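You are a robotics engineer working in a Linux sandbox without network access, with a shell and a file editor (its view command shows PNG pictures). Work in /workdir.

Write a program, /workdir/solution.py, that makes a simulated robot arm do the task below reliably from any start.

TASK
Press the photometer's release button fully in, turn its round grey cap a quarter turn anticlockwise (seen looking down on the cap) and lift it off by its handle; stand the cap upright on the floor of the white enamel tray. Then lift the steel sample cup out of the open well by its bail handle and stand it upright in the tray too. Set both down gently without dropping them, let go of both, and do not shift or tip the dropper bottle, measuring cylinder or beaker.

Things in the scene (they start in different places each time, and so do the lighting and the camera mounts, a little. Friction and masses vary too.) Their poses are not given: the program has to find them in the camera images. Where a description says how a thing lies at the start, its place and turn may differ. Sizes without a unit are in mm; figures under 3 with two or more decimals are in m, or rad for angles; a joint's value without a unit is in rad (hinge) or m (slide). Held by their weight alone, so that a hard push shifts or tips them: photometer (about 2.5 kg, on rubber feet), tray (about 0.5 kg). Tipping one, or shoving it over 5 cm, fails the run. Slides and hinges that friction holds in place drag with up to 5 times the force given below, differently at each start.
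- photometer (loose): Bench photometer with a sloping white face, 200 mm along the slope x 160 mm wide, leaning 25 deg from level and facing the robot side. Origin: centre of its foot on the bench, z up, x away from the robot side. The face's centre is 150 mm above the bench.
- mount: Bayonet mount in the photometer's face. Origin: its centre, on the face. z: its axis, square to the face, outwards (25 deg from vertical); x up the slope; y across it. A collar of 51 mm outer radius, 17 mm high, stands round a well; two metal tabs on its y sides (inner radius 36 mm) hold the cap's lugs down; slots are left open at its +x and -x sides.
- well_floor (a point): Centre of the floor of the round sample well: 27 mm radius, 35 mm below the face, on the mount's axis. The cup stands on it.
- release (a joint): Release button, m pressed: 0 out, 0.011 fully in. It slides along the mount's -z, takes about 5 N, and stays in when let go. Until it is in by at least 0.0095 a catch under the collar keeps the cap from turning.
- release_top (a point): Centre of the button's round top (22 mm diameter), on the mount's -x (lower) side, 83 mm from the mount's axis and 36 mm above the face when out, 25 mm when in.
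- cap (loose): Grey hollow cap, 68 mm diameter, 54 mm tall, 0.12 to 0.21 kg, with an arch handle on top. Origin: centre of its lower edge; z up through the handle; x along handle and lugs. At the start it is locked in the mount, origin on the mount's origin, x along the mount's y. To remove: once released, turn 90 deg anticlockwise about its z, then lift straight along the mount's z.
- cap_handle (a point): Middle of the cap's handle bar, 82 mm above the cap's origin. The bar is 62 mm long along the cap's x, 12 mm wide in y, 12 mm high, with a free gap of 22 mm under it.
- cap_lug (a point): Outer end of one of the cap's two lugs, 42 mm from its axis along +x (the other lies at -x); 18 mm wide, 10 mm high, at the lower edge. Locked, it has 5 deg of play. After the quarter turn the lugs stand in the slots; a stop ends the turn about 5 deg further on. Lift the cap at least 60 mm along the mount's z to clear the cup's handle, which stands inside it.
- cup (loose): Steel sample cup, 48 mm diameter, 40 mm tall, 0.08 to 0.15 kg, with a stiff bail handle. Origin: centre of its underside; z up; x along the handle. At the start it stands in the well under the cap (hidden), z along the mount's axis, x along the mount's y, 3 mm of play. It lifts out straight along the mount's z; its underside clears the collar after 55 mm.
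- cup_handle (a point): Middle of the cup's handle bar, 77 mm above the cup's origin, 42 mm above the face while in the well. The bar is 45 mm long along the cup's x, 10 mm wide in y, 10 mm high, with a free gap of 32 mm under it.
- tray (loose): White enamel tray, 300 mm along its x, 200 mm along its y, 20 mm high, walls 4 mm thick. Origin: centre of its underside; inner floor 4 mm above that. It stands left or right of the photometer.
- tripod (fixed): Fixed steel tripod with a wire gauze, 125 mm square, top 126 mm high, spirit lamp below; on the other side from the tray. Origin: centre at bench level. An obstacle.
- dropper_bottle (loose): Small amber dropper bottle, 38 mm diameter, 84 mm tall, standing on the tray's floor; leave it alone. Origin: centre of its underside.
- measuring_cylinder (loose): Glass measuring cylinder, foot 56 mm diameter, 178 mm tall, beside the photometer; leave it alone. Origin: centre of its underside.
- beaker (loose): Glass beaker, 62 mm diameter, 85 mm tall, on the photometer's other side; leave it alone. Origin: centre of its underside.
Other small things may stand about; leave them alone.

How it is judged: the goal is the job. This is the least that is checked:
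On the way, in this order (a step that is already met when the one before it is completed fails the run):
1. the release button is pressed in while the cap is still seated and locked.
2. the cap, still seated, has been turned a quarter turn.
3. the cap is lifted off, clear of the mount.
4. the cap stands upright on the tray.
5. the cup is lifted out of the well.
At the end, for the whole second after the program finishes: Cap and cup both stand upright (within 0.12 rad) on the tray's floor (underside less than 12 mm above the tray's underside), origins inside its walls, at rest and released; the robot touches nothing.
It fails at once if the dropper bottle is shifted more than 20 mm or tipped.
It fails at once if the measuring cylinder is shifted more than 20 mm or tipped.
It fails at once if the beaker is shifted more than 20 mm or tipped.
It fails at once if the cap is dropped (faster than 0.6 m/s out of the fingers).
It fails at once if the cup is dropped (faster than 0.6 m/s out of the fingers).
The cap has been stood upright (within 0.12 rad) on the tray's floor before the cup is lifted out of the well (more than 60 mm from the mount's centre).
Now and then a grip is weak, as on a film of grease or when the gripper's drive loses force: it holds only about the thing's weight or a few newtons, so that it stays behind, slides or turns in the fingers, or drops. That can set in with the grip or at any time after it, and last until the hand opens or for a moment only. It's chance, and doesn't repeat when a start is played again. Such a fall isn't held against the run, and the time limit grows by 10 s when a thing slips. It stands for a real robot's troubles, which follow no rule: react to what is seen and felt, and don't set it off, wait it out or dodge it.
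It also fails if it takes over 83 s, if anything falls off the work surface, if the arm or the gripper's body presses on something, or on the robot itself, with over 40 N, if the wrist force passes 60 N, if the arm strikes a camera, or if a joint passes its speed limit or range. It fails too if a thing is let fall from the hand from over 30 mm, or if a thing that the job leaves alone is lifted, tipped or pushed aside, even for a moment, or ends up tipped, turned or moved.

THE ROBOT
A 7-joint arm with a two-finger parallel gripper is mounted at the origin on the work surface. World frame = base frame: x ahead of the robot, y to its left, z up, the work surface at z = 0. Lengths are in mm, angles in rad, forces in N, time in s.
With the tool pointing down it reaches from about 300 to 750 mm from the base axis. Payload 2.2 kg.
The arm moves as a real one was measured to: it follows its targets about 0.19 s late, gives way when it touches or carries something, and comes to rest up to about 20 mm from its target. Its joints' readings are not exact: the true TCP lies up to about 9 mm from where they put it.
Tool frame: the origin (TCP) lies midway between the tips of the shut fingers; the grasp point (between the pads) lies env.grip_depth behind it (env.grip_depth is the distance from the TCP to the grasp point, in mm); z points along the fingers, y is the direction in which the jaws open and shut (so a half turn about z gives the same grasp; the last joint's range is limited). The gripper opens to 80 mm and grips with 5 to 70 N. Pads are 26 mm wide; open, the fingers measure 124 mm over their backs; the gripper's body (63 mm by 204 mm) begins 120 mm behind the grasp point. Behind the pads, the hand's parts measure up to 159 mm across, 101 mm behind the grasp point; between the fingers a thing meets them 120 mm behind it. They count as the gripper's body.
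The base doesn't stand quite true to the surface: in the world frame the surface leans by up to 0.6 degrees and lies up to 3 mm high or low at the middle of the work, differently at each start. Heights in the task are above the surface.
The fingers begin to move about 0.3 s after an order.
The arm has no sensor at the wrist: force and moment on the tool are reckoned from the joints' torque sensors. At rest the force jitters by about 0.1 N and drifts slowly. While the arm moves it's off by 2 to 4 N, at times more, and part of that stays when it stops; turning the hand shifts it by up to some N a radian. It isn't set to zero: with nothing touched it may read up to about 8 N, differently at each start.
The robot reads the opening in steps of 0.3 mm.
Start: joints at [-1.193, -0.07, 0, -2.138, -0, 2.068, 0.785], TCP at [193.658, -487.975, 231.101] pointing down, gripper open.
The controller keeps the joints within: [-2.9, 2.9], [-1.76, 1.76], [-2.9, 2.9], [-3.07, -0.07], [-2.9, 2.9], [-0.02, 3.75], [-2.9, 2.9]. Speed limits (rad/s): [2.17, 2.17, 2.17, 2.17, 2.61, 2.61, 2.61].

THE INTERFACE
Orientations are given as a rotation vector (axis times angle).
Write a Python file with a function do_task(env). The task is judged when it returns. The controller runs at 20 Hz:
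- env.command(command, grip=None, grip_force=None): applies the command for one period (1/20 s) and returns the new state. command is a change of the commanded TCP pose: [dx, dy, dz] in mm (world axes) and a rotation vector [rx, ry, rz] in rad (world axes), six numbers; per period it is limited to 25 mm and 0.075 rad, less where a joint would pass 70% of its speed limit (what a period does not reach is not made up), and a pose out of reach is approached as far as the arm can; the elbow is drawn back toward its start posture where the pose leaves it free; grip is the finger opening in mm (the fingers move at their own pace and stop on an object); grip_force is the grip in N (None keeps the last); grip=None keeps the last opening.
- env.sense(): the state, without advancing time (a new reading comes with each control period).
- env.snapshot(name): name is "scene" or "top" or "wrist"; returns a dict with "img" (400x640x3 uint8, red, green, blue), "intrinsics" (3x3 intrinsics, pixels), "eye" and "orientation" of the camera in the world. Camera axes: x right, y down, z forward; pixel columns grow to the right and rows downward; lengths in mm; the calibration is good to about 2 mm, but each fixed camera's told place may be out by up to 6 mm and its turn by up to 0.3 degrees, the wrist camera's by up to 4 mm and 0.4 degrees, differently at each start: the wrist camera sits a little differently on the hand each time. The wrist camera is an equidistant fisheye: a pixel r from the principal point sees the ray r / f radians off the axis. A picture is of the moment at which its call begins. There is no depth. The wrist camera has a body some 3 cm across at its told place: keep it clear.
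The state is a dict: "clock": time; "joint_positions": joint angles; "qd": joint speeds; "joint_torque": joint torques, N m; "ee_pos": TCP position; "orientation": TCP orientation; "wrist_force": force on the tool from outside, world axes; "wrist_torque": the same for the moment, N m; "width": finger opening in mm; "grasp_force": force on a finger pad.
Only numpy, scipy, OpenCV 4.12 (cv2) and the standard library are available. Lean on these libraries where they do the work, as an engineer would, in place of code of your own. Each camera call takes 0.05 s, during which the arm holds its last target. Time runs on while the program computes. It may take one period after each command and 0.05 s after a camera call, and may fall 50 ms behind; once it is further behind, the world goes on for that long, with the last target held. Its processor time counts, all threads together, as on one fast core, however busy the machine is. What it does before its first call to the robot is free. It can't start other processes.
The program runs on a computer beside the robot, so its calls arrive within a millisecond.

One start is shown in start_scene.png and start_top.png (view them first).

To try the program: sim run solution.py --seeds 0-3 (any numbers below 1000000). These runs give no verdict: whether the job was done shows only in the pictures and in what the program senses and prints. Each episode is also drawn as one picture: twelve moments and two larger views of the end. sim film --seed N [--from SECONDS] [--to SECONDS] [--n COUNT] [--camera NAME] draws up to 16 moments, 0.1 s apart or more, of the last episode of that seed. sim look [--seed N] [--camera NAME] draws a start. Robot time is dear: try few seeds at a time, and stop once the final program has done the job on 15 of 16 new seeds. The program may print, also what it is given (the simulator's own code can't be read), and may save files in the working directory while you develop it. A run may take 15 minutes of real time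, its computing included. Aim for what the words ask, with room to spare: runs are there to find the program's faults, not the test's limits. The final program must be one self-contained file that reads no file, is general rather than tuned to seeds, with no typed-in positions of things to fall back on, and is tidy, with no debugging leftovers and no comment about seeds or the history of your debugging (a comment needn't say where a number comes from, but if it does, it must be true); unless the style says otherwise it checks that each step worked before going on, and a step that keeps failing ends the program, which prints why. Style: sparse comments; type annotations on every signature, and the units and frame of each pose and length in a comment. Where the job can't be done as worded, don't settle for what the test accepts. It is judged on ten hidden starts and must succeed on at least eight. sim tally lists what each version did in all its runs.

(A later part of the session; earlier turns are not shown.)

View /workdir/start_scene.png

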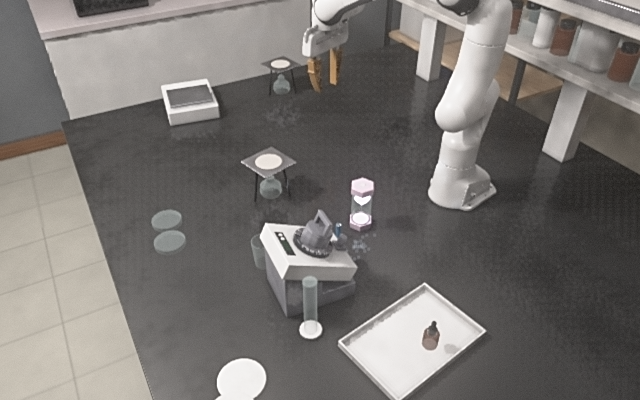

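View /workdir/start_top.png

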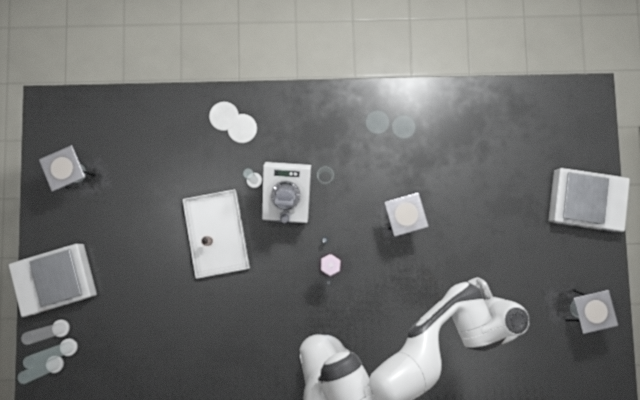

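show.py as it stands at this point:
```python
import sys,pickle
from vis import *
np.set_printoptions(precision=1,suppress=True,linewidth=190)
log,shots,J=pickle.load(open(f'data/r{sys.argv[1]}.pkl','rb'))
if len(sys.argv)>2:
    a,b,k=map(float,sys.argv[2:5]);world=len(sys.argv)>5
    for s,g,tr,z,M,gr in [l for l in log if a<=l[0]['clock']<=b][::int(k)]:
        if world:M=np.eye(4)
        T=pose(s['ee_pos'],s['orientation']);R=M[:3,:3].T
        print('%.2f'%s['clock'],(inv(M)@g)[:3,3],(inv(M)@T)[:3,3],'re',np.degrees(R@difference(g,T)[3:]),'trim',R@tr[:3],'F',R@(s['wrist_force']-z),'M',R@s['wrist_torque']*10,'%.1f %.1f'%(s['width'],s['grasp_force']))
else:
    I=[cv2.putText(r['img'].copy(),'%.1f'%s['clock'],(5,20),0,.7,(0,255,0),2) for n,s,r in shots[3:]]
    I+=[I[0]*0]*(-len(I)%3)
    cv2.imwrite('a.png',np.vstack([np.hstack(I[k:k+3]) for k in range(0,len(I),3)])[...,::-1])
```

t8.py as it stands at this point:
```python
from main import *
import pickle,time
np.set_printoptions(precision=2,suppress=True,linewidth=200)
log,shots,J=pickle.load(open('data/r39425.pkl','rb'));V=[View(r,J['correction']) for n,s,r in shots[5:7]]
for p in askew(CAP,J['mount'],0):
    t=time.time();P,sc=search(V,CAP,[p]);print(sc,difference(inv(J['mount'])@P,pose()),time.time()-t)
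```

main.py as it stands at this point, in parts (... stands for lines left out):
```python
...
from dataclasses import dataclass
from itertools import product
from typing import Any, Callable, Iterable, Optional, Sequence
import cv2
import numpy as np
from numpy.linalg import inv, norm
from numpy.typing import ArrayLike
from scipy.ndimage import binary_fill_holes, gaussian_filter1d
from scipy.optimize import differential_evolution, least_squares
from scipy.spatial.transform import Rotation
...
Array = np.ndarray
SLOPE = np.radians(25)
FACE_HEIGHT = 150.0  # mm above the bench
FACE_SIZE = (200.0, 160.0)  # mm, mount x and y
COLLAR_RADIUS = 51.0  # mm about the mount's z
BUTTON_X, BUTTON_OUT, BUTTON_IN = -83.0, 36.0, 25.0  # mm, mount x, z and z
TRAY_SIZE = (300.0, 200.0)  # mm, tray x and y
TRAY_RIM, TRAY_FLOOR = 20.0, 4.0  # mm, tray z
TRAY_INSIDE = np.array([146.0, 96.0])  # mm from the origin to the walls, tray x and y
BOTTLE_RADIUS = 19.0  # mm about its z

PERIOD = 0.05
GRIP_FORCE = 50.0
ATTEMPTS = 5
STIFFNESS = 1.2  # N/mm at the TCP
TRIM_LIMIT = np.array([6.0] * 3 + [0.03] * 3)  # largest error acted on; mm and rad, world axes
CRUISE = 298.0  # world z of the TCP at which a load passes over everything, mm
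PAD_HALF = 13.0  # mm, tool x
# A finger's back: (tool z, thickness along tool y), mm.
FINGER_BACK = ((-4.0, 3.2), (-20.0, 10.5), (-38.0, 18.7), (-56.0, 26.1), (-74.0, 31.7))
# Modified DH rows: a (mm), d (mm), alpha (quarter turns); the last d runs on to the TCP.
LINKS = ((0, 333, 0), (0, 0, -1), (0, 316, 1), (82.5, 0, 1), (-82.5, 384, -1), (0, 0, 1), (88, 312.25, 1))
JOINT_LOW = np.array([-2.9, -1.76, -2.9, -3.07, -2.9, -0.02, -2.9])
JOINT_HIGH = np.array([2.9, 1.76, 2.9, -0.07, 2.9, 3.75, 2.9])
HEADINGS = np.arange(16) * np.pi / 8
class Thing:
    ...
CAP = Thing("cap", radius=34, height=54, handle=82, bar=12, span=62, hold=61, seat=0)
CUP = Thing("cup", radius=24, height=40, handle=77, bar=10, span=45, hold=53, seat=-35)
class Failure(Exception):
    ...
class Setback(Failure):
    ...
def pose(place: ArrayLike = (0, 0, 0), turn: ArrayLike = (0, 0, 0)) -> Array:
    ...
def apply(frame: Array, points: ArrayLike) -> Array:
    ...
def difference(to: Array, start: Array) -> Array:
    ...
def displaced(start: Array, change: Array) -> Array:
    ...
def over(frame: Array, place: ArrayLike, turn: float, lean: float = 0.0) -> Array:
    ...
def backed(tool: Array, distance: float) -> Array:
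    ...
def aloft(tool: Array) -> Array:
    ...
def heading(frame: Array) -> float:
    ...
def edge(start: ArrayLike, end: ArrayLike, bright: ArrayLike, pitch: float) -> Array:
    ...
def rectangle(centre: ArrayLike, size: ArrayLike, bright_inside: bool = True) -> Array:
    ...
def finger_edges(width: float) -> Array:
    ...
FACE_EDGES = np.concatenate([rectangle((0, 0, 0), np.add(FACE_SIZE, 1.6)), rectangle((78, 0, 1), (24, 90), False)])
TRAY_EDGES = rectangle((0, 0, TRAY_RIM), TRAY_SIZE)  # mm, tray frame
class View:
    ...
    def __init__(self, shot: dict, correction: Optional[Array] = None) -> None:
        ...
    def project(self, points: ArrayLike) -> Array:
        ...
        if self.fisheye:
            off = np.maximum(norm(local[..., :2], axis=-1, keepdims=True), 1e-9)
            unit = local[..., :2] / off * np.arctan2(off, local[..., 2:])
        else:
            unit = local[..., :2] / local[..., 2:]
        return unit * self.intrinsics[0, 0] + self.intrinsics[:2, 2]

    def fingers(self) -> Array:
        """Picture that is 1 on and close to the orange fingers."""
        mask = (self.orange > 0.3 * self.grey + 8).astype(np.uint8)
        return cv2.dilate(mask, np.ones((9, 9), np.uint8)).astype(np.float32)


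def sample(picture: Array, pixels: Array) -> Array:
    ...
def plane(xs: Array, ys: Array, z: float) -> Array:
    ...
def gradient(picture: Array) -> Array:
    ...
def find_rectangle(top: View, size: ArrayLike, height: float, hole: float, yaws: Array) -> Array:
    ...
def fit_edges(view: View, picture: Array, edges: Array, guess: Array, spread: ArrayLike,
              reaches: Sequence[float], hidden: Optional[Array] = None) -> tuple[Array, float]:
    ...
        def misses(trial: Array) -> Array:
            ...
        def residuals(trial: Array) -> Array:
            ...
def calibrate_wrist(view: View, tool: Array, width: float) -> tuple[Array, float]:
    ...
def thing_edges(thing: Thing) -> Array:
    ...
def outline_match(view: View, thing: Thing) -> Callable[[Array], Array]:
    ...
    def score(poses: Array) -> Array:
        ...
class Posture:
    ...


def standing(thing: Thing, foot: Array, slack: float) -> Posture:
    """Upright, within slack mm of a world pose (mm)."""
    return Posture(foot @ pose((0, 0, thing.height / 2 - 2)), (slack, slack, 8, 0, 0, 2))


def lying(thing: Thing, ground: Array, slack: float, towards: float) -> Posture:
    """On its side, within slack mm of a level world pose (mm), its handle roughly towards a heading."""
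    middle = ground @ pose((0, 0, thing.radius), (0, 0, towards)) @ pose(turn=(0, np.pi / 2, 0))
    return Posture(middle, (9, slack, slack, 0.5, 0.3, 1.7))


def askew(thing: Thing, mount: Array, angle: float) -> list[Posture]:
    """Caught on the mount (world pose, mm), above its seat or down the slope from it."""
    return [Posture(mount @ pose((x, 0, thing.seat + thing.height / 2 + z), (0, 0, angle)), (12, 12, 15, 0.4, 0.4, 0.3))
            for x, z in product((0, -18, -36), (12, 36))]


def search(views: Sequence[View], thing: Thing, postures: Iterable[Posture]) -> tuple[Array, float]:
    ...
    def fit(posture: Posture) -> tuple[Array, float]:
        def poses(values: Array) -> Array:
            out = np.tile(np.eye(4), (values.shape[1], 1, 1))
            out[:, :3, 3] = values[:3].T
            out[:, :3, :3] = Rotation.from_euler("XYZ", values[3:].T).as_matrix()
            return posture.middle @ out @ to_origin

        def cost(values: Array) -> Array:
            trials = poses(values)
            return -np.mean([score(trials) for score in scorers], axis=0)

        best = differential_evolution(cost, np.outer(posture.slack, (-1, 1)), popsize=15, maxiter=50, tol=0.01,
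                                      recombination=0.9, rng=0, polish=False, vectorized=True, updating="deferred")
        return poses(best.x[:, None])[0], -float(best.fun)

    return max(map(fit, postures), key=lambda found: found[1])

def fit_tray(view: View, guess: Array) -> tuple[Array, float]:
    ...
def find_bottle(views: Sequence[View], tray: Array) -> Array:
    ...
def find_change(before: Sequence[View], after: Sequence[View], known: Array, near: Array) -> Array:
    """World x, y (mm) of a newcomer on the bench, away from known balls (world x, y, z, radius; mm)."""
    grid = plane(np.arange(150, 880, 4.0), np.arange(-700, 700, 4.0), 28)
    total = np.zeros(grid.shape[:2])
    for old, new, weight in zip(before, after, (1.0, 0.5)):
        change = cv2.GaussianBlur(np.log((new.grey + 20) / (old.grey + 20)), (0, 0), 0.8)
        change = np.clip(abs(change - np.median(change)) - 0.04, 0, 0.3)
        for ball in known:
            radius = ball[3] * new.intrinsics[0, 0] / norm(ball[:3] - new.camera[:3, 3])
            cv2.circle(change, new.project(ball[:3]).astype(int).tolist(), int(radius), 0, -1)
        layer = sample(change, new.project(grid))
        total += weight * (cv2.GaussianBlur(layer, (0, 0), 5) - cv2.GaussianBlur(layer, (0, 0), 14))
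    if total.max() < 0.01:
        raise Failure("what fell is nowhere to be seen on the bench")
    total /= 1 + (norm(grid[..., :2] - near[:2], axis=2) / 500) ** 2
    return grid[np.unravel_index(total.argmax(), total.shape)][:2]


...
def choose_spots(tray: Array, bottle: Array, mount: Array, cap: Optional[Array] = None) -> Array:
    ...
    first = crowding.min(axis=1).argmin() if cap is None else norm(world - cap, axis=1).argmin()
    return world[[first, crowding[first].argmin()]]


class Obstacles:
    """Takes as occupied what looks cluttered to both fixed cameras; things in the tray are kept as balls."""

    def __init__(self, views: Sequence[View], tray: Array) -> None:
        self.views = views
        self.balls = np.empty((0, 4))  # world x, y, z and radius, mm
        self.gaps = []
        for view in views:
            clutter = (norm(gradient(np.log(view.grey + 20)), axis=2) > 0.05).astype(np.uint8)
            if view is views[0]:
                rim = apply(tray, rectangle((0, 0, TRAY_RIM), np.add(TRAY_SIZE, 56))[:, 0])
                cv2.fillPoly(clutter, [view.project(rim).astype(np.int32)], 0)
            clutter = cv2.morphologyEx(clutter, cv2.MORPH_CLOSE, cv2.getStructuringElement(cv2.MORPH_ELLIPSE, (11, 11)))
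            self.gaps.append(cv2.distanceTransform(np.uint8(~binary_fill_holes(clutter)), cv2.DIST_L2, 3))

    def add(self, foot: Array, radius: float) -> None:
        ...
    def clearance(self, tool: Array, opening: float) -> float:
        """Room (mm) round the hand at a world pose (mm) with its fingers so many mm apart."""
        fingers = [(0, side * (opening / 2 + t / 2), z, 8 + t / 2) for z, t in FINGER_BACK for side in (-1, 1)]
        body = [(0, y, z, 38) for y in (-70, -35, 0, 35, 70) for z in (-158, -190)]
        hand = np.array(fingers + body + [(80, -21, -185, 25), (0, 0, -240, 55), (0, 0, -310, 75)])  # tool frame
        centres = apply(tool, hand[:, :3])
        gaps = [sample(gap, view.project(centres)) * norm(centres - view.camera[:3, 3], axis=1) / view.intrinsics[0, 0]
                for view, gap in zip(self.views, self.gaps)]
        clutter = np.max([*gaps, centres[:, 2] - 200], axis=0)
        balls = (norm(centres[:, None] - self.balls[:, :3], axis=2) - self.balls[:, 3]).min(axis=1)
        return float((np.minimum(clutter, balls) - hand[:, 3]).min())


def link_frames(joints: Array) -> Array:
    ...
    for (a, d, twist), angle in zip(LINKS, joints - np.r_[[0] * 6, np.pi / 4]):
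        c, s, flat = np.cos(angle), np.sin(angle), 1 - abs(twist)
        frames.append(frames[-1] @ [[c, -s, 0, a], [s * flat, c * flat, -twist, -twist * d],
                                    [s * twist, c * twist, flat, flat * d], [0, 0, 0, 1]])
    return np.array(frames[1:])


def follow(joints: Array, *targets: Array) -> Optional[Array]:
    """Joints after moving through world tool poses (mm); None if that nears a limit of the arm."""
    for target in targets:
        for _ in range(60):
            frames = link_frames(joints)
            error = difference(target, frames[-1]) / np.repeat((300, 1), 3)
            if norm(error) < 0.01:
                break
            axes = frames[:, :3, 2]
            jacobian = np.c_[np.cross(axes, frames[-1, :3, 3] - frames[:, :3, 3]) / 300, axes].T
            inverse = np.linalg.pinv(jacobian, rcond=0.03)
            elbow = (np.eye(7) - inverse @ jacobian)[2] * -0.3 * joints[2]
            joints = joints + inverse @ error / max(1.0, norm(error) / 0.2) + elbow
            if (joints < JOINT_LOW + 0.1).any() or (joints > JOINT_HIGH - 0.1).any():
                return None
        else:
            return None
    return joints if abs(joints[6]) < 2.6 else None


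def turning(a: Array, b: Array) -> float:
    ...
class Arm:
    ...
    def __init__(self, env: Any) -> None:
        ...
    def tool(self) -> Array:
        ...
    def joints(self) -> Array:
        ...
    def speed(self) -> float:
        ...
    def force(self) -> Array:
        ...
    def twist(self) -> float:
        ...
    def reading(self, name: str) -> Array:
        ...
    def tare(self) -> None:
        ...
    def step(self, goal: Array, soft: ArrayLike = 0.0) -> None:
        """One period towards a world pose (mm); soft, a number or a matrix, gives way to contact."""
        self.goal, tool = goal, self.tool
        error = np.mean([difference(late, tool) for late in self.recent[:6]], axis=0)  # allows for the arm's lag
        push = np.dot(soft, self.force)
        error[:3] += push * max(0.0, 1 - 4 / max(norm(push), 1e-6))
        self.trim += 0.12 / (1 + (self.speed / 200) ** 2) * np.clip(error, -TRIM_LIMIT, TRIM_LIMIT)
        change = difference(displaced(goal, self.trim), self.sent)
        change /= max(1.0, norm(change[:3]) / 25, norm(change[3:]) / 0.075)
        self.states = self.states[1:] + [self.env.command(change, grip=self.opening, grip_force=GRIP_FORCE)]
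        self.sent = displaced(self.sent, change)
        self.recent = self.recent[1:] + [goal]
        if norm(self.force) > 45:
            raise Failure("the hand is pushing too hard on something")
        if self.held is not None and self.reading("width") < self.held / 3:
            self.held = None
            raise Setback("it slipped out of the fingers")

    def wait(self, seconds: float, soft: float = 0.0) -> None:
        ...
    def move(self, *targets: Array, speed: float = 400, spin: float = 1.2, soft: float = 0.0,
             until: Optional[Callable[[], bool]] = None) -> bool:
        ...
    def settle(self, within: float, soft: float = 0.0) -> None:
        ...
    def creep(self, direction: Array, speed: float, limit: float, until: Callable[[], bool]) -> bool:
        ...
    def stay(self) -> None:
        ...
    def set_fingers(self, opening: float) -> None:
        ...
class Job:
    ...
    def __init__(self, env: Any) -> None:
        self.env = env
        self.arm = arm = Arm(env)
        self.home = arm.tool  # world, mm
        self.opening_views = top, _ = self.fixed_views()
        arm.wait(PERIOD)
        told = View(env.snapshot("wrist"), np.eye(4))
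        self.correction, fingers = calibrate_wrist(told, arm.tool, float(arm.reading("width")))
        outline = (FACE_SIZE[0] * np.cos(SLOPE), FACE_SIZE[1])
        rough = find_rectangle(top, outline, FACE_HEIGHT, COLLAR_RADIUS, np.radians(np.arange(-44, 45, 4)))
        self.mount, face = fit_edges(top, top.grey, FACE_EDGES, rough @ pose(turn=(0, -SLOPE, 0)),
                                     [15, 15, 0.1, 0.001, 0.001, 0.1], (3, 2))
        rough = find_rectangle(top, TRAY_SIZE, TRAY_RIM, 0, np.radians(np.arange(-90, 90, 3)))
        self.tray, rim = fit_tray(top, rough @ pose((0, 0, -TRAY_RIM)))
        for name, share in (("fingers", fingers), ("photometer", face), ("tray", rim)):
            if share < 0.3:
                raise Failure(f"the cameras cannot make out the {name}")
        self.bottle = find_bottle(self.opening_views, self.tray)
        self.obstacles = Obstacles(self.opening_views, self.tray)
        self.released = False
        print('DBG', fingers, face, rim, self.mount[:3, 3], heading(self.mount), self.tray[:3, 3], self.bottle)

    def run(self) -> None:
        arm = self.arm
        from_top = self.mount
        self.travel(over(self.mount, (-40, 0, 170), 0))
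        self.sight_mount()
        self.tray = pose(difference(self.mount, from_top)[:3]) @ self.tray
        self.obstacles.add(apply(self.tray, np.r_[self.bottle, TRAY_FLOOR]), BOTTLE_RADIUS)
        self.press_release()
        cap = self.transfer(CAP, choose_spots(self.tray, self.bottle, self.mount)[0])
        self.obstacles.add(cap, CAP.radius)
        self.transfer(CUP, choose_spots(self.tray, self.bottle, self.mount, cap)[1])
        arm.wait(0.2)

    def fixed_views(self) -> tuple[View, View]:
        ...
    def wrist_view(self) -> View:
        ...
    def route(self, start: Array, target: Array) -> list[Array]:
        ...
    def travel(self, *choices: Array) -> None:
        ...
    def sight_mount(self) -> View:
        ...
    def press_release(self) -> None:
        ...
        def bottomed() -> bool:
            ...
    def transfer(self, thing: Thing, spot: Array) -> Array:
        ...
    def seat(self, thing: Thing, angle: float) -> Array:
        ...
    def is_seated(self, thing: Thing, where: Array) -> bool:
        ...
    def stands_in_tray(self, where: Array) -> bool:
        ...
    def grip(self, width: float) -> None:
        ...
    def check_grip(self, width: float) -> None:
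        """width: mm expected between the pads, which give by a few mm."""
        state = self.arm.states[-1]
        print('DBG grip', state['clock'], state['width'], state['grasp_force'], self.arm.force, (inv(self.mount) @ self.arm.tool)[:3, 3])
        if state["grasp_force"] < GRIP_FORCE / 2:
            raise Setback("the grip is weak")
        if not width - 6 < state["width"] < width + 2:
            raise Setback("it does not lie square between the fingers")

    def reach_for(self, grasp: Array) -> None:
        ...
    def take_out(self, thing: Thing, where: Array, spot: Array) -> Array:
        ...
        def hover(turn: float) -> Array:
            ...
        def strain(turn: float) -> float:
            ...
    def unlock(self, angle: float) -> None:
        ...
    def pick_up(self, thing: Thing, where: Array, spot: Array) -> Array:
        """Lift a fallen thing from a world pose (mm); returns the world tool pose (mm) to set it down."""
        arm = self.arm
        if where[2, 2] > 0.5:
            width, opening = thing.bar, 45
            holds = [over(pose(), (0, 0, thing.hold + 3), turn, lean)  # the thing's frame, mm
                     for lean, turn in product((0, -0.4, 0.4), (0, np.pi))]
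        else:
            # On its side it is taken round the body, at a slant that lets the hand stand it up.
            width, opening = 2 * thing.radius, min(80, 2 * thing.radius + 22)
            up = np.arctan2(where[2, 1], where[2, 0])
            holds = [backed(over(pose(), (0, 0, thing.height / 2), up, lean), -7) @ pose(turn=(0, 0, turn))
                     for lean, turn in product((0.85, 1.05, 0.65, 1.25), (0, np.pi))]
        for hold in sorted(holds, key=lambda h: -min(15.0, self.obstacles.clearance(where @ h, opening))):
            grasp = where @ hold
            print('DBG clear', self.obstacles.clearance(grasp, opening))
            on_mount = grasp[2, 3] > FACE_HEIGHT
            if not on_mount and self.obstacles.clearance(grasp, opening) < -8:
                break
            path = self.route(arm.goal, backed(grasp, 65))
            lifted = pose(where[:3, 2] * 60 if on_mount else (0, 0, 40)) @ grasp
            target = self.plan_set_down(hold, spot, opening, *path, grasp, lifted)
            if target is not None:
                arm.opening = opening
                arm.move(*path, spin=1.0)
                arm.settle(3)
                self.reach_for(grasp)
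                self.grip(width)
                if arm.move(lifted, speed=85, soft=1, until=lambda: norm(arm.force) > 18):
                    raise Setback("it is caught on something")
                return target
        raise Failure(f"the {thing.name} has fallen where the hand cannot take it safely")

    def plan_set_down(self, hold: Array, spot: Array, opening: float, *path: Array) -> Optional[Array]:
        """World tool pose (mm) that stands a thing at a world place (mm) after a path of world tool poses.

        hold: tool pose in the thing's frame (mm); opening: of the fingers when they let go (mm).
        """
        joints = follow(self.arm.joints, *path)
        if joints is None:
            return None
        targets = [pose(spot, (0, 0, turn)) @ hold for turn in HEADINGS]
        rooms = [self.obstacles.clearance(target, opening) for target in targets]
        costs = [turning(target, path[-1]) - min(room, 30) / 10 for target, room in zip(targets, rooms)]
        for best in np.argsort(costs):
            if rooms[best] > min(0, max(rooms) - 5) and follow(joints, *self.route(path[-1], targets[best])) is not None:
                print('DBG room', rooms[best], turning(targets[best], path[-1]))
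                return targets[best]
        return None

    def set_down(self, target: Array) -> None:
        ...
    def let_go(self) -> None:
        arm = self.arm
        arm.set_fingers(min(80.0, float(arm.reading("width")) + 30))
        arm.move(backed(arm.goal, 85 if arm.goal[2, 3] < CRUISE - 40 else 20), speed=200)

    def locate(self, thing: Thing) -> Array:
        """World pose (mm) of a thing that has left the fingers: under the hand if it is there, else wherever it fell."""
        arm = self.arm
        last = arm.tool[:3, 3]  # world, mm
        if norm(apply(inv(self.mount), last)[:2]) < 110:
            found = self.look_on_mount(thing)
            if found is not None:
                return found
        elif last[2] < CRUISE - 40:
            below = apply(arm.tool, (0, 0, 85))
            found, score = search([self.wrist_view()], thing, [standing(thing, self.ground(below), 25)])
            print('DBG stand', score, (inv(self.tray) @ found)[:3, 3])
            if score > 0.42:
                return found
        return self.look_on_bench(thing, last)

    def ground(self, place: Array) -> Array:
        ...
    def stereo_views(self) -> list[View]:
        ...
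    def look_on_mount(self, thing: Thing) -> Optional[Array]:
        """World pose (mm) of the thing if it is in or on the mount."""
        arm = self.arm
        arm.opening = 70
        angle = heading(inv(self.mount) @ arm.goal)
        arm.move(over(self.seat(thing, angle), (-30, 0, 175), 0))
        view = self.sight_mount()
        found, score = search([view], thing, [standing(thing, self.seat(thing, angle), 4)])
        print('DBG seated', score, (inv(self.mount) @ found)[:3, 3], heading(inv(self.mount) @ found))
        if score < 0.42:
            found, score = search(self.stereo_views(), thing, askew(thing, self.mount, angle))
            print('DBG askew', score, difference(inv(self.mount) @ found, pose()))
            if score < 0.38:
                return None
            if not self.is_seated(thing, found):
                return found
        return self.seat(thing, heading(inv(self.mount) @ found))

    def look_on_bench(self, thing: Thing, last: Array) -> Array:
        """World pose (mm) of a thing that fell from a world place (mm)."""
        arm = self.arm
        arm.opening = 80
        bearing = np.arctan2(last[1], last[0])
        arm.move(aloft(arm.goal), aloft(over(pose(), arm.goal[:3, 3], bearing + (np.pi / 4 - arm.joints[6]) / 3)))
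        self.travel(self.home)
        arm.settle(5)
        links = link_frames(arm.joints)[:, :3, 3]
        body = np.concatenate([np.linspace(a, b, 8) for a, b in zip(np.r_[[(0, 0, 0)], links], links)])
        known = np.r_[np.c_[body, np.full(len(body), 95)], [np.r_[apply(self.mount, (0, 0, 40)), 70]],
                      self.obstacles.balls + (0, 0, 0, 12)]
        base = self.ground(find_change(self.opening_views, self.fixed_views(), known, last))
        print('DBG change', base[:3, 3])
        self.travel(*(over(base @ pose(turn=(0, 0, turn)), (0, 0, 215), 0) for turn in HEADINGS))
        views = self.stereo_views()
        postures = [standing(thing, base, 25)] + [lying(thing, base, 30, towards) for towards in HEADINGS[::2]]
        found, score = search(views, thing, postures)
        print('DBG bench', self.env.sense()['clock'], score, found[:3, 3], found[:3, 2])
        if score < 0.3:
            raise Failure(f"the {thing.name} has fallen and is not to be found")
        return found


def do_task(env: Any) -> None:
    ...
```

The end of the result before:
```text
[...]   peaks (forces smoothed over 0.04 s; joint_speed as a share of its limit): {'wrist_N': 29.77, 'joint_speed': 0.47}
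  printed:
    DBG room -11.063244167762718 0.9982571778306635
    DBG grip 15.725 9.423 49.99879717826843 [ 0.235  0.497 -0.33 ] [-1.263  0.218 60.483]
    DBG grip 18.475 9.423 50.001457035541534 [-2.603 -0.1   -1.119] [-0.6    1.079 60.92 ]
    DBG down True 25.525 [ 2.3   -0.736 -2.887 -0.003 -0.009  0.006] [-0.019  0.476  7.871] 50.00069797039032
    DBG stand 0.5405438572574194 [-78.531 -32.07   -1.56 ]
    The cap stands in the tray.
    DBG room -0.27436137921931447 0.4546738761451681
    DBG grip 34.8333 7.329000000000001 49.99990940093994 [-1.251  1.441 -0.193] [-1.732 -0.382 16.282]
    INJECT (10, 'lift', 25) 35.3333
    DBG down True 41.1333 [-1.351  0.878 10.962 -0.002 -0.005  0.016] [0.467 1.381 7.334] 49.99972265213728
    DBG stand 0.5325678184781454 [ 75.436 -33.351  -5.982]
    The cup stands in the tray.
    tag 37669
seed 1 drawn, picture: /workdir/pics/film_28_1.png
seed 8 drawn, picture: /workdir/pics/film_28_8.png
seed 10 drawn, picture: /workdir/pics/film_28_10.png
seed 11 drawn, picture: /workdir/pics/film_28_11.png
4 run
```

```bash
cd /workdir; python3 - <<'E'
import pickle
from main import *
np.set_printoptions(precision=2,suppress=True,linewidth=200)
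log,shots,J=pickle.load(open('data/r39425.pkl','rb'));q=log[-1][0]['joint_positions'];g=log[-1][1];print(q,g)
for a in(-1.57,1.57):
    h=over(J['mount'],(0,0,96),a);print(turning(h,g),follow(q,aloft(g),h),follow(q,aloft(g),aloft(h)),follow(q,aloft(g),aloft(h),h))
I=[r['img'] for n,s,r in pickle.load(open('data/r41652.pkl','rb'))[1][-2:]]+[r['img'] for n,s,r in pickle.load(open('data/r42814.pkl','rb'))[1][-4:]]
cv2.imwrite('a.png',np.vstack([np.hstack(I[:3]),np.hstack(I[3:])])[...,::-1])
E
python3 show.py 39425 15.9 19.3 4
```

View /workdir/a.png

```text
[ 0.61  0.84  0.08 -0.99  0.05  1.44  1.05] [[  0.85   0.38  -0.36 493.15]
 [  0.35  -0.92  -0.15 415.61]
 [ -0.39  -0.    -0.92 153.3 ]
 [  0.     0.     0.     1.  ]]
1.8427933761343074 None None None
1.6275578175980254 None None None
15.93 [-1.5  0.  61. ] [-0.8 -0.6 60.3] re [0.1 0.1 0. ] trim [8.  0.7 0.4] F [-2.8  2.6 -0.9] M [ 0.7 11.6 -3.3] 9.4 50.0
16.12 [-1.5  0.  61. ] [-0.8 -0.6 60.3] re [0.1 0.1 1. ] trim [7.7 1.  0.8] F [-2.4  1.3 -0.3] M [-0.9 11.1 -2.9] 7.3 50.0
16.32 [-1.5  0.  61. ] [-0.8 -0.7 60.3] re [0.1 0.1 3.8] trim [7.4 1.3 1.1] F [ 0.   2.1 -1. ] M [ 0.1 10.6 -1.5] 7.3 50.0
16.52 [-1.5  0.  61. ] [-0.8 -0.6 60.3] re [0.1 0.1 6.6] trim [7.1 1.6 1.4] F [ 0.7  2.9 -0.3] M [-0.3 10.6 -1. ] 7.3 50.0
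16.73 [-1.5  0.  61. ] [-0.8 -0.6 60.3] re [0.  0.1 9. ] trim [6.7 1.9 1.7] F [-0.   2.   0.1] M [-0.9 10.9 -1.5] 7.3 50.0
16.93 [-1.5  0.  61. ] [-0.8 -0.5 60.3] re [ 0.   0.1 10.9] trim [6.4 2.1 2.1] F [ 0.6  2.3 -0.4] M [-0.4 10.7 -1. ] 7.3 50.0
17.12 [-1.5  0.  61. ] [-0.8 -0.5 60.3] re [-0.   0.1 12.2] trim [6.1 2.4 2.4] F [1.  4.  0.5] M [-0.8 10.4 -0.5] 7.3 50.0
17.32 [-1.5  0.  61. ] [-0.7 -0.4 60.3] re [-0.   0.2 12.6] trim [5.7 2.6 2.7] F [ 1.4  3.5 -2.3] M [ 1.1 11.1 -0.1] 7.3 50.0
17.52 [-1.5  0.  61. ] [-0.7 -0.4 60.3] re [-0.   0.2 12.3] trim [5.3 2.8 3.1] F [ 1.   3.  -0.2] M [-0.4 10.5 -0.5] 7.3 50.0
17.73 [-1.5  0.  61. ] [-0.7 -0.4 60.3] re [-0.1  0.2 11.3] trim [5.  3.2 3.4] F [ 4.1  5.2 -0.6] M [0.3 9.9 2.7] 7.3 50.0
17.93 [-1.5  0.  61. ] [-0.7 -0.4 60.3] re [-0.1  0.2  9.5] trim [5.1 4.1 3.6] F [ 1.5  4.  -0.2] M [-0.3 10.6  0.8] 7.3 50.0
18.12 [-1.5  0.  61. ] [-0.6  0.  60.3] re [-0.1  0.2  7. ] trim [4.9 4.6 3.9] F [2.3 2.4 1.4] M [-1.1  9.5  0.1] 7.3 50.0
18.32 [-1.5  0.  61. ] [-0.6  0.3 60.2] re [-0.1  0.2  3.7] trim [4.5 4.7 4.3] F [1.2 3.6 1.8] M [-0.6  9.7  0.5] 7.3 50.0
18.52 [-1.5  0.  61. ] [-0.6  0.3 60.2] re [-0.1  0.2  1.5] trim [4.2 5.  4.8] F [1.3 5.5 0.9] M [ 0.2 10.4  1.8] 7.3 50.0
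18.73 [-1.5  0.  61. ] [-0.6  0.3 60.2] re [-0.1  0.2  0.7] trim [3.9 5.4 5.2] F [ 2.1  3.5 -0.3] M [-0.1 11.1  0.6] 7.3 50.0
18.93 [-1.5  0.  65.5] [-0.6  0.3 60.3] re [-0.1  0.2  0.3] trim [3.6 5.4 5.5] F [2.3 3.  0.1] M [-0.9 10.3  0.4] 7.3 50.0
19.12 [-1.5  0.  76.9] [-1.2  1.1 61.1] re [-0.2 -0.   0. ] trim [3.2 5.2 6.4] F [ 2.   2.8 -3.1] M [-1.9  9.8  0.8] 7.3 50.0
```

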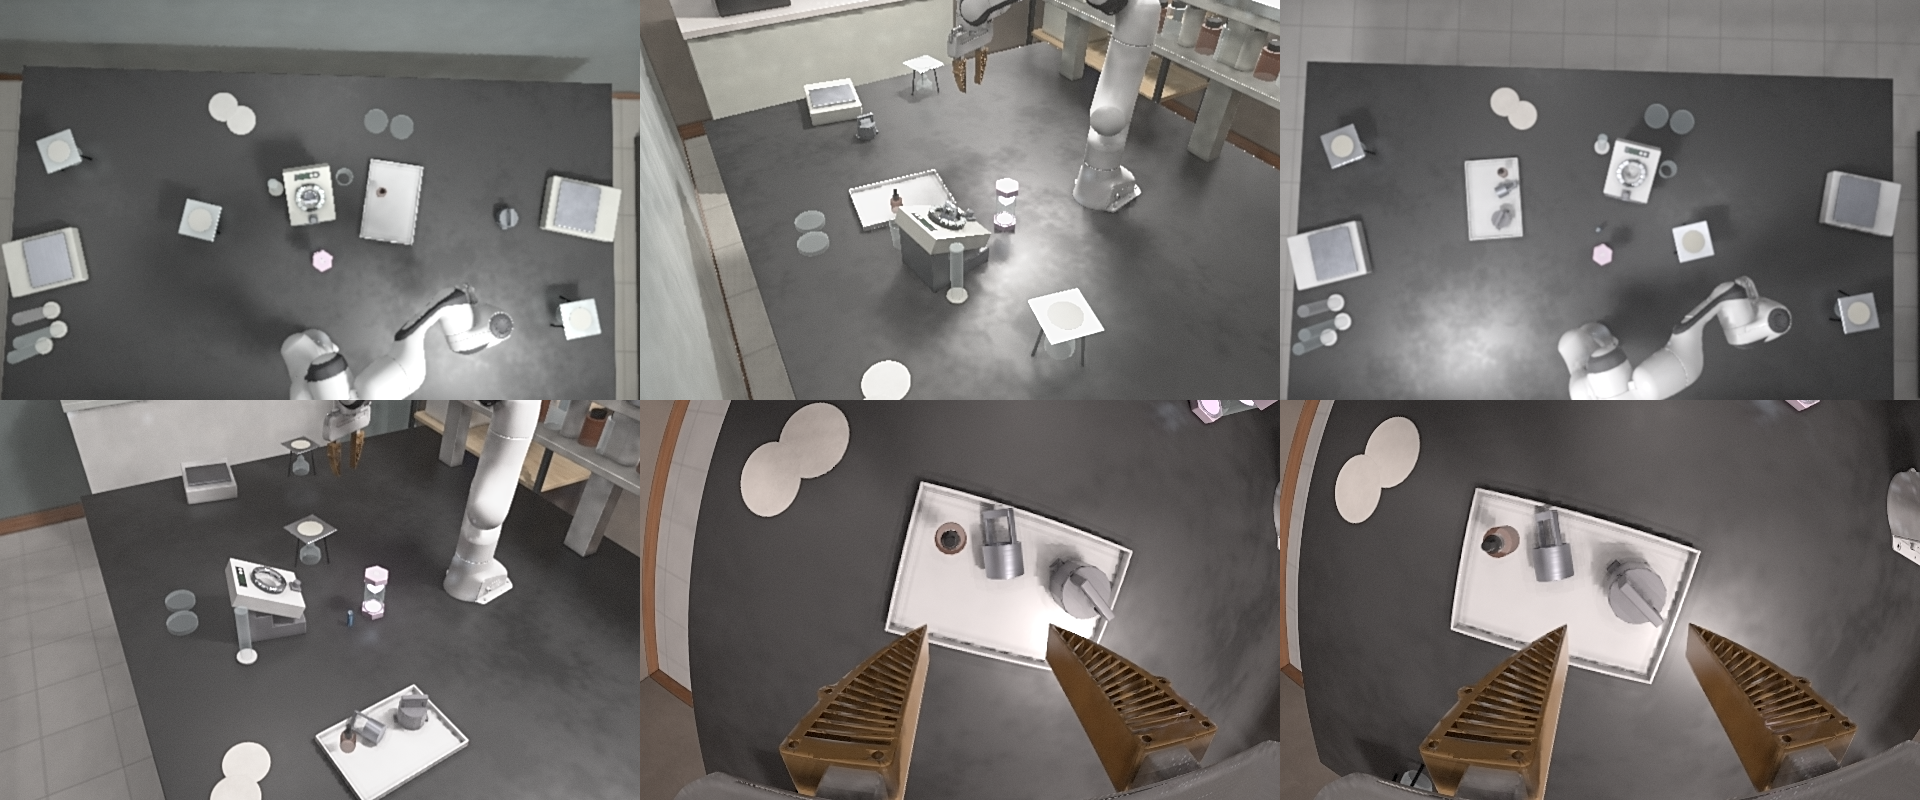

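```bash
cd /workdir; cat > t8.py <<'E'
from main import *
import pickle,time
np.set_printoptions(precision=2,suppress=True,linewidth=200)
src=open('t6.py').read();exec(src[src.index('def draw'):src.index("if __name")])
log,shots,J=pickle.load(open('data/r42814.pkl','rb'));V=[View(r,J['correction']) for n,s,r in shots[-2:]];b=pose((566,360,9.7));o=[]
for p in [standing(CUP,b,25)]+[lying(CUP,b,30,h) for h in HEADINGS[::2]]+[lying(CUP,b@pose((-5,15,0)),12,-1.2)]:
    t=time.time();P,sc=search(V,CUP,[p]);print(sc,P[:3,3],P[:3,2],time.time()-t);o.append(draw(V[0],CUP,P,'%.2f'%sc))
cv2.imwrite('a.png',np.vstack([np.hstack(o[:5]),np.hstack(o[5:])])[...,::-1])
E
python3 t8.py
```

View /workdir/a.png

```text
0.3584519677786703 [565.76 370.06  -0.22] [0. 0. 1.] 0.17924904823303223
0.35971597544599615 [523.39 353.31  22.5 ] [0.91 0.39 0.15] 0.330183744430542
0.3810218182867533 [525.39 351.12  21.99] [0.91 0.39 0.14] 0.44951605796813965
0.3739292665456242 [599.58 311.36  45.85] [-0.2   0.94 -0.29] 0.4216325283050537
0.43176115286827554 [572.63 300.55  25.34] [-0.37  0.93 -0.03] 0.36580586433410645
0.32851315365352685 [593.23 379.87  21.35] [-0.91 -0.37  0.17] 0.35460591316223145
0.31470583369151206 [597.2  382.62  28.2 ] [-0.93 -0.38 -0.02] 0.36611270904541016
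0.3914870965984561 [549.72 381.57  31.83] [ 0.17 -0.98  0.06] 0.397930383682251
0.3378731170945014 [529.11 369.69  26.55] [ 0.41 -0.86  0.3 ] 0.3771085739135742
0.5183363017626459 [558.69 385.18  33.03] [ 0.49 -0.87  0.01] 0.36681437492370605
```

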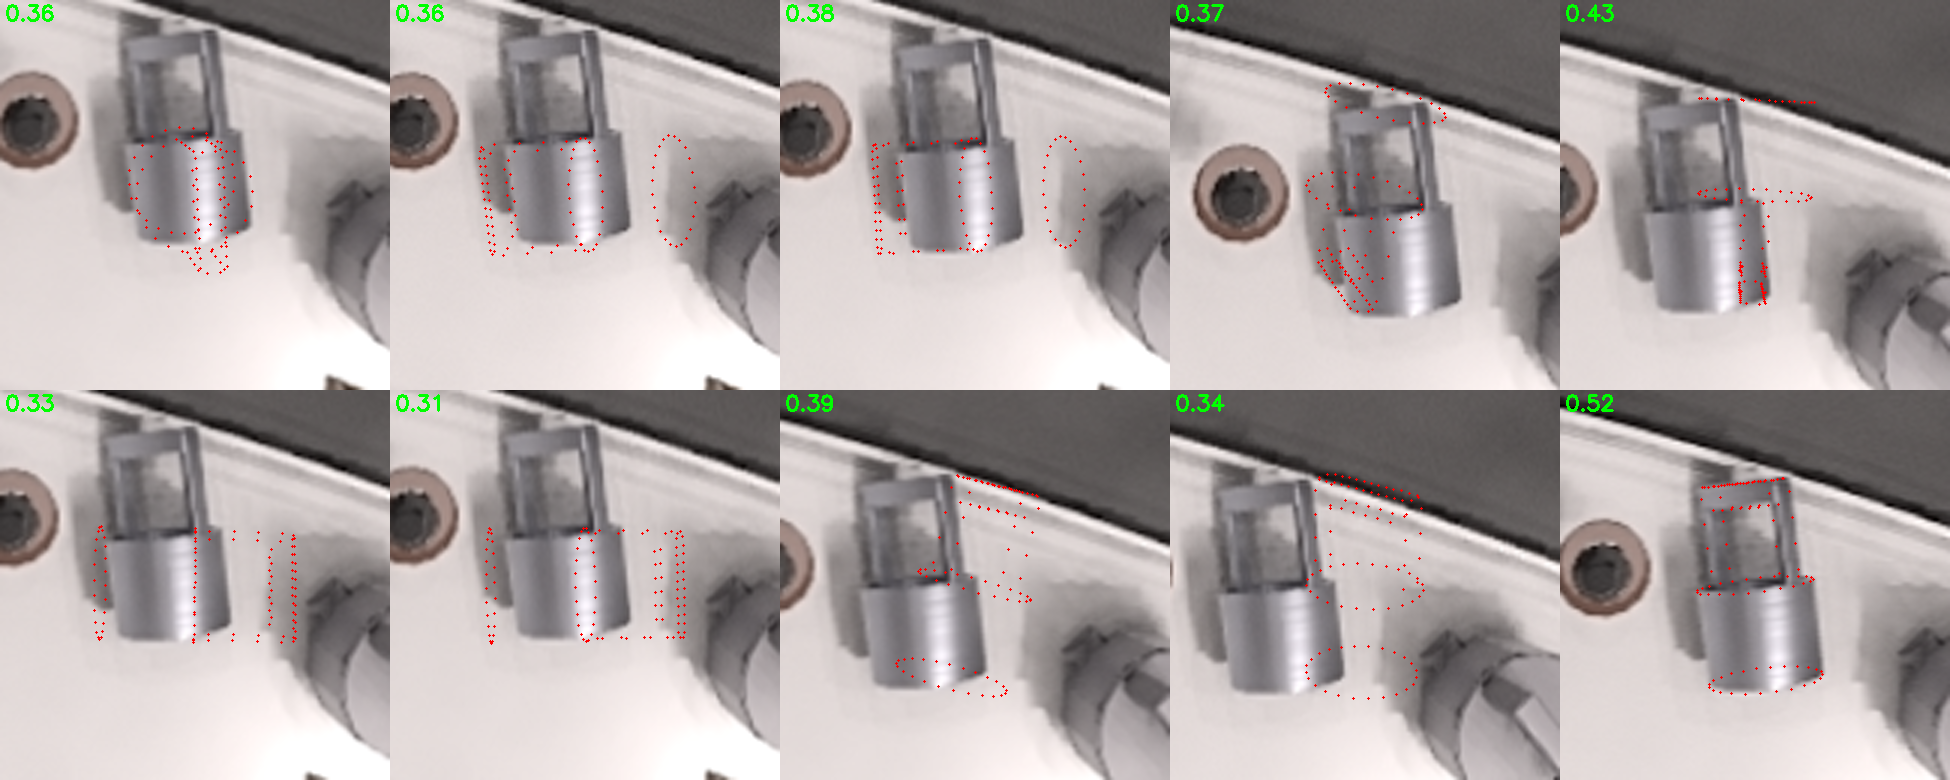

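```bash
cd /workdir; python3 - <<'E'
s=open('main.py').read()
def rep(a,b):
    global s
    assert a in s,a
    s=s.replace(a,b)
a=s.index("def lying(");b=s.index("def askew(")
s=s[:a]+'''def lying(thing: Thing, ground: Array) -> list[Posture]:
    """On its side, about centred over a level world pose (mm)."""
    toppled = pose((-7, 0, thing.radius), (0, np.pi / 2, 0))
    return [Posture(ground @ pose(turn=(0, 0, towards)) @ toppled, (8, 14, 15, 0.3, 0.25, 1.7)) for towards in HEADINGS]


'''+s[b:]
rep('''        postures = [standing(thing, base, 25)] + [lying(thing, base, 30, towards) for towards in HEADINGS[::2]]
        found, score = search(views, thing, postures)
''','''        found, score = search(views, thing, [standing(thing, base, 20), *lying(thing, base)])
''')
rep("if score < 0.3:\n            raise Failure(f\"the {thing.name} has","if score < 0.38:\n            raise Failure(f\"the {thing.name} has")
rep("maxiter=50","maxiter=35")
rep('''        self.tray = pose(difference(self.mount, from_top)[:3]) @ self.tray''','''        self.top_error = difference(self.mount, from_top)[:3]
        self.tray = pose(self.top_error) @ self.tray''')
rep("        self.released = False\n        print","        self.top_error = np.zeros(3)  # what to add to places seen from the top; world, mm\n        self.released = False\n        print")
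rep("known, last))","known, last) + self.top_error[:2])")
rep('''        for ball in known:
            radius = ball[3] * new.intrinsics[0, 0] / norm(ball[:3] - new.camera[:3, 3])
            cv2.circle(change, new.project(ball[:3]).astype(int).tolist(), int(radius), 0, -1)
''','''        new.blank(change, known)
''')
rep('''    def fingers(self)''','''    def pixel_size(self, points: Array) -> Array:
        """Width (mm) of a pixel at world points (mm)."""
        return norm(points - self.camera[:3, 3], axis=1) / self.intrinsics[0, 0]

    def blank(self, picture: Array, balls: Array) -> None:
        """Zero what balls (world x, y, z, radius; mm) cover in a picture."""
        for centre, radius in zip(self.project(balls[:, :3]), balls[:, 3] / self.pixel_size(balls[:, :3])):
            cv2.circle(picture, centre.astype(int).tolist(), int(radius), 0, -1)

    def fingers(self)''')
rep('''        gaps = [sample(gap, view.project(centres)) * norm(centres - view.camera[:3, 3], axis=1) / view.intrinsics[0, 0]
                for view, gap in zip(self.views, self.gaps)]''','''        gaps = [sample(gap, view.project(centres)) * view.pixel_size(centres) for view, gap in zip(self.views, self.gaps)]''')
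rep('''        links = link_frames(arm.joints)[:, :3, 3]
        body = np.concatenate([np.linspace(a, b, 8) for a, b in zip(np.r_[[(0, 0, 0)], links], links)])
        known = np.r_[np.c_[body, np.full(len(body), 95)], [np.r_[apply(self.mount, (0, 0, 40)), 70]],
''','''        known = np.r_[arm_balls(arm.joints), [np.r_[apply(self.mount, (0, 0, 40)), 70]],
''')
rep('''def follow(''','''def arm_balls(joints: Array) -> Array:
    """Balls (world x, y, z, radius; mm) that cover the arm."""
    ends = np.r_[[(0, 0, 0)], link_frames(joints)[:, :3, 3]]
    centres = np.linspace(ends[:-1], ends[1:], 8).reshape(-1, 3)
    return np.c_[centres, np.full(len(centres), 125)]


def follow(''')
rep('''def __init__(self, views: Sequence[View], tray: Array) -> None:
''','''def __init__(self, views: Sequence[View], tray: Array, joints: Array) -> None:
        """views: top and scene; tray: world pose, mm."""
''')
rep('''.astype(np.int32)], 0)
''','''.astype(np.int32)], 0)
                view.blank(clutter, arm_balls(joints))
''')
rep("Obstacles(self.opening_views, self.tray)","Obstacles(self.opening_views, self.tray, arm.joints)")
rep('''            if rooms[best] > min(0, max(rooms) - 5) and follow(joints, *self.route(path[-1], targets[best])) is not None:''','''            there_and_away = *self.route(path[-1], targets[best]), aloft(backed(targets[best], RETREAT))
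            if rooms[best] > min(0, max(rooms) - 5) and follow(joints, *there_and_away) is not None:''')
rep("PAD_HALF = 13.0","RETREAT = 85.0  # mm along the tool's -z after letting go\nPAD_HALF = 13.0")
rep("85 if arm.goal","RETREAT if arm.goal");rep("(0, 0, 85))","(0, 0, RETREAT))")
a=s.index("        for hold in sorted(holds");b=s.index("            path = self.route(arm.goal, backed(grasp, 65))")
s=s[:a]+'''        on_mount = where[2, 3] > FACE_HEIGHT - 50
        rooms = [15 if on_mount else min(15, self.obstacles.clearance(where @ hold, opening)) for hold in holds]
        print('DBG clear', rooms)
        for room, hold in sorted(zip(rooms, holds), key=lambda choice: -choice[0]):
            if room < 0:
                break
            grasp = where @ hold
'''+s[b:]
rep("width - 6 <","width - 7 <");rep("self.held / 3","self.held / 4")
open('main.py','w').write(s)
E
cat > t8.py <<'E'
from main import *
import pickle,time
np.set_printoptions(precision=2,suppress=True,linewidth=200)
log,shots,J=pickle.load(open('data/r42814.pkl','rb'));V=[View(r,J['correction']) for n,s,r in shots[-2:]]
for d in((0,0),(7,4),(12,-4),(-6,10)):
    b=pose((566+d[0],360+d[1],9.7));t=time.time();P,sc=search(V,CUP,[standing(CUP,b,20),*lying(CUP,b)]);print(sc,P[:3,3],P[:3,2],time.time()-t)
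E
python3 t8.py
cat > topple.py <<'E'

_sd=Job.set_down;_once=[1]
def _topple(self,target):
    tag=int(self.env.shots[0][2]['eye'][0]*100);a=self.arm
    if tag in TOP and a.held==TOP[tag][0] and _once:
        _once.pop();th=CAP if a.held==12 else CUP
        p=target[:3,3]+(0,0,th.radius+22-th.hold)
        C=[over(pose(p),(0,0,0),h)@pose(turn=(sg*1.05,0,0)) for h in HEADINGS for sg in(1,-1)]
        C=[backed(c,15) for c in C];C=[c for c in C if self.obstacles.clearance(c,40)>15 and follow(a.joints,*self.route(a.goal,c),aloft(backed(c,85))) is not None]
        c=min(C,key=lambda c:turning(c,a.goal));a.move(*self.route(a.goal,c),spin=.9);a.settle(5);raise Setback('TOPPLE')
    _sd(self,target)
Job.set_down=_topple
E
(cat main.py harness.py fault.py topple.py; echo "PLAN={};TOP={38203:(12,),36503:(10,)}") > dev.py; sim run dev.py --seeds 3,7 | grep -v "DBG \(mount\|press\|turn\|0\.\)"
```

```text
0.516448046711421 [558.84 385.02  33.07] [ 0.49 -0.87  0.01] 4.803700685501099
0.5179815989469851 [558.51 384.93  33.01] [ 0.5  -0.87  0.01] 4.5427069664001465
0.517952831309811 [558.54 385.    32.72] [ 0.5  -0.87  0.01] 4.373477220535278
0.5165633435886243 [558.87 385.18  33.85] [ 0.49 -0.87  0.01] 4.86288595199585
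seed 3: ran (44.43 s, 3.98 s of it while the program computed)
  peaks (forces smoothed over 0.04 s; joint_speed as a share of its limit): {'wrist_N': 25.28, 'joint_speed': 0.55}
  printed:
    DBG room -9.809495527692746 0.45642523525323714
    DBG grip 14.8583 9.423 50.000010430812836 [-1.395 -1.229 -0.939] [-1.671  0.029 60.733]
    DBG grip 17.6083 9.423 50.00102341175079 [-2.04  -0.531  0.517] [ 0.094  0.217 60.726]
    The cap: TOPPLE.
    DBG 22.8083 [545.448 422.99   73.014]
    DBG stand 0.24588175788069028 [60.16  17.016  9.998]
    DBG change [522.109 428.376   7.503]
    DBG bench 43.125 0.3336689913722022 [533.849 401.77   30.915] [0.121 0.98  0.161]
    Stopped: the cap has fallen and is not to be found.
    tag 38203
seed 7: ran (54.43 s, 0.38 s of it while the program computed)
  peaks (forces smoothed over 0.04 s; joint_speed as a share of its limit): {'wrist_N': 25.5, 'joint_speed': 0.7}
  printed:
    DBG room 33.04731643385222 0.7625461815883253
    DBG grip 16.1167 9.423 49.99948114156723 [-1.459  0.858  1.096] [-1.147 -0.216 60.633]
    DBG grip 18.8667 11.517000000000001 4.015374854207039 [ 2.127 -0.303  1.254] [-1.028  1.337 60.632]
    The cap: the grip is weak.
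    DBG 18.8667 [532.086 130.593 213.646]
    DBG seated 0.5846543593512599 [-0.892  0.004 -9.976] -3.123309205950801
    DBG room 33.04731643385222 0.7655221747066009
    DBG grip 28.2667 7.329000000000001 49.983931481838226 [-0.734 -0.85   2.621] [-0.899  0.091 62.31 ]
    DBG down True 34.5167 [ 1.604  1.766  0.189  0.004 -0.006 -0.   ] [-0.227 -1.967  7.259] 49.98748004436493
    DBG stand 0.5827915776351921 [-67.583 -16.066   1.626]
    The cap stands in the tray.
    DBG room 42.4975155227055 0.50183391706643
    DBG grip 44.775 4.537 49.99989330768585 [0.301 0.041 0.353] [-1.478 -0.312 16.671]
    The cup: TOPPLE.
    DBG 50.225 [378.944 462.333  64.579]
    DBG stand 0.4477297390269374 [17.403 24.142  0.249]
    The cup stands in the tray.
    tag 36503
seed 3 drawn, picture: /workdir/pics/film_30_3.png
seed 7 drawn, picture: /workdir/pics/film_30_7.png
2 run
```

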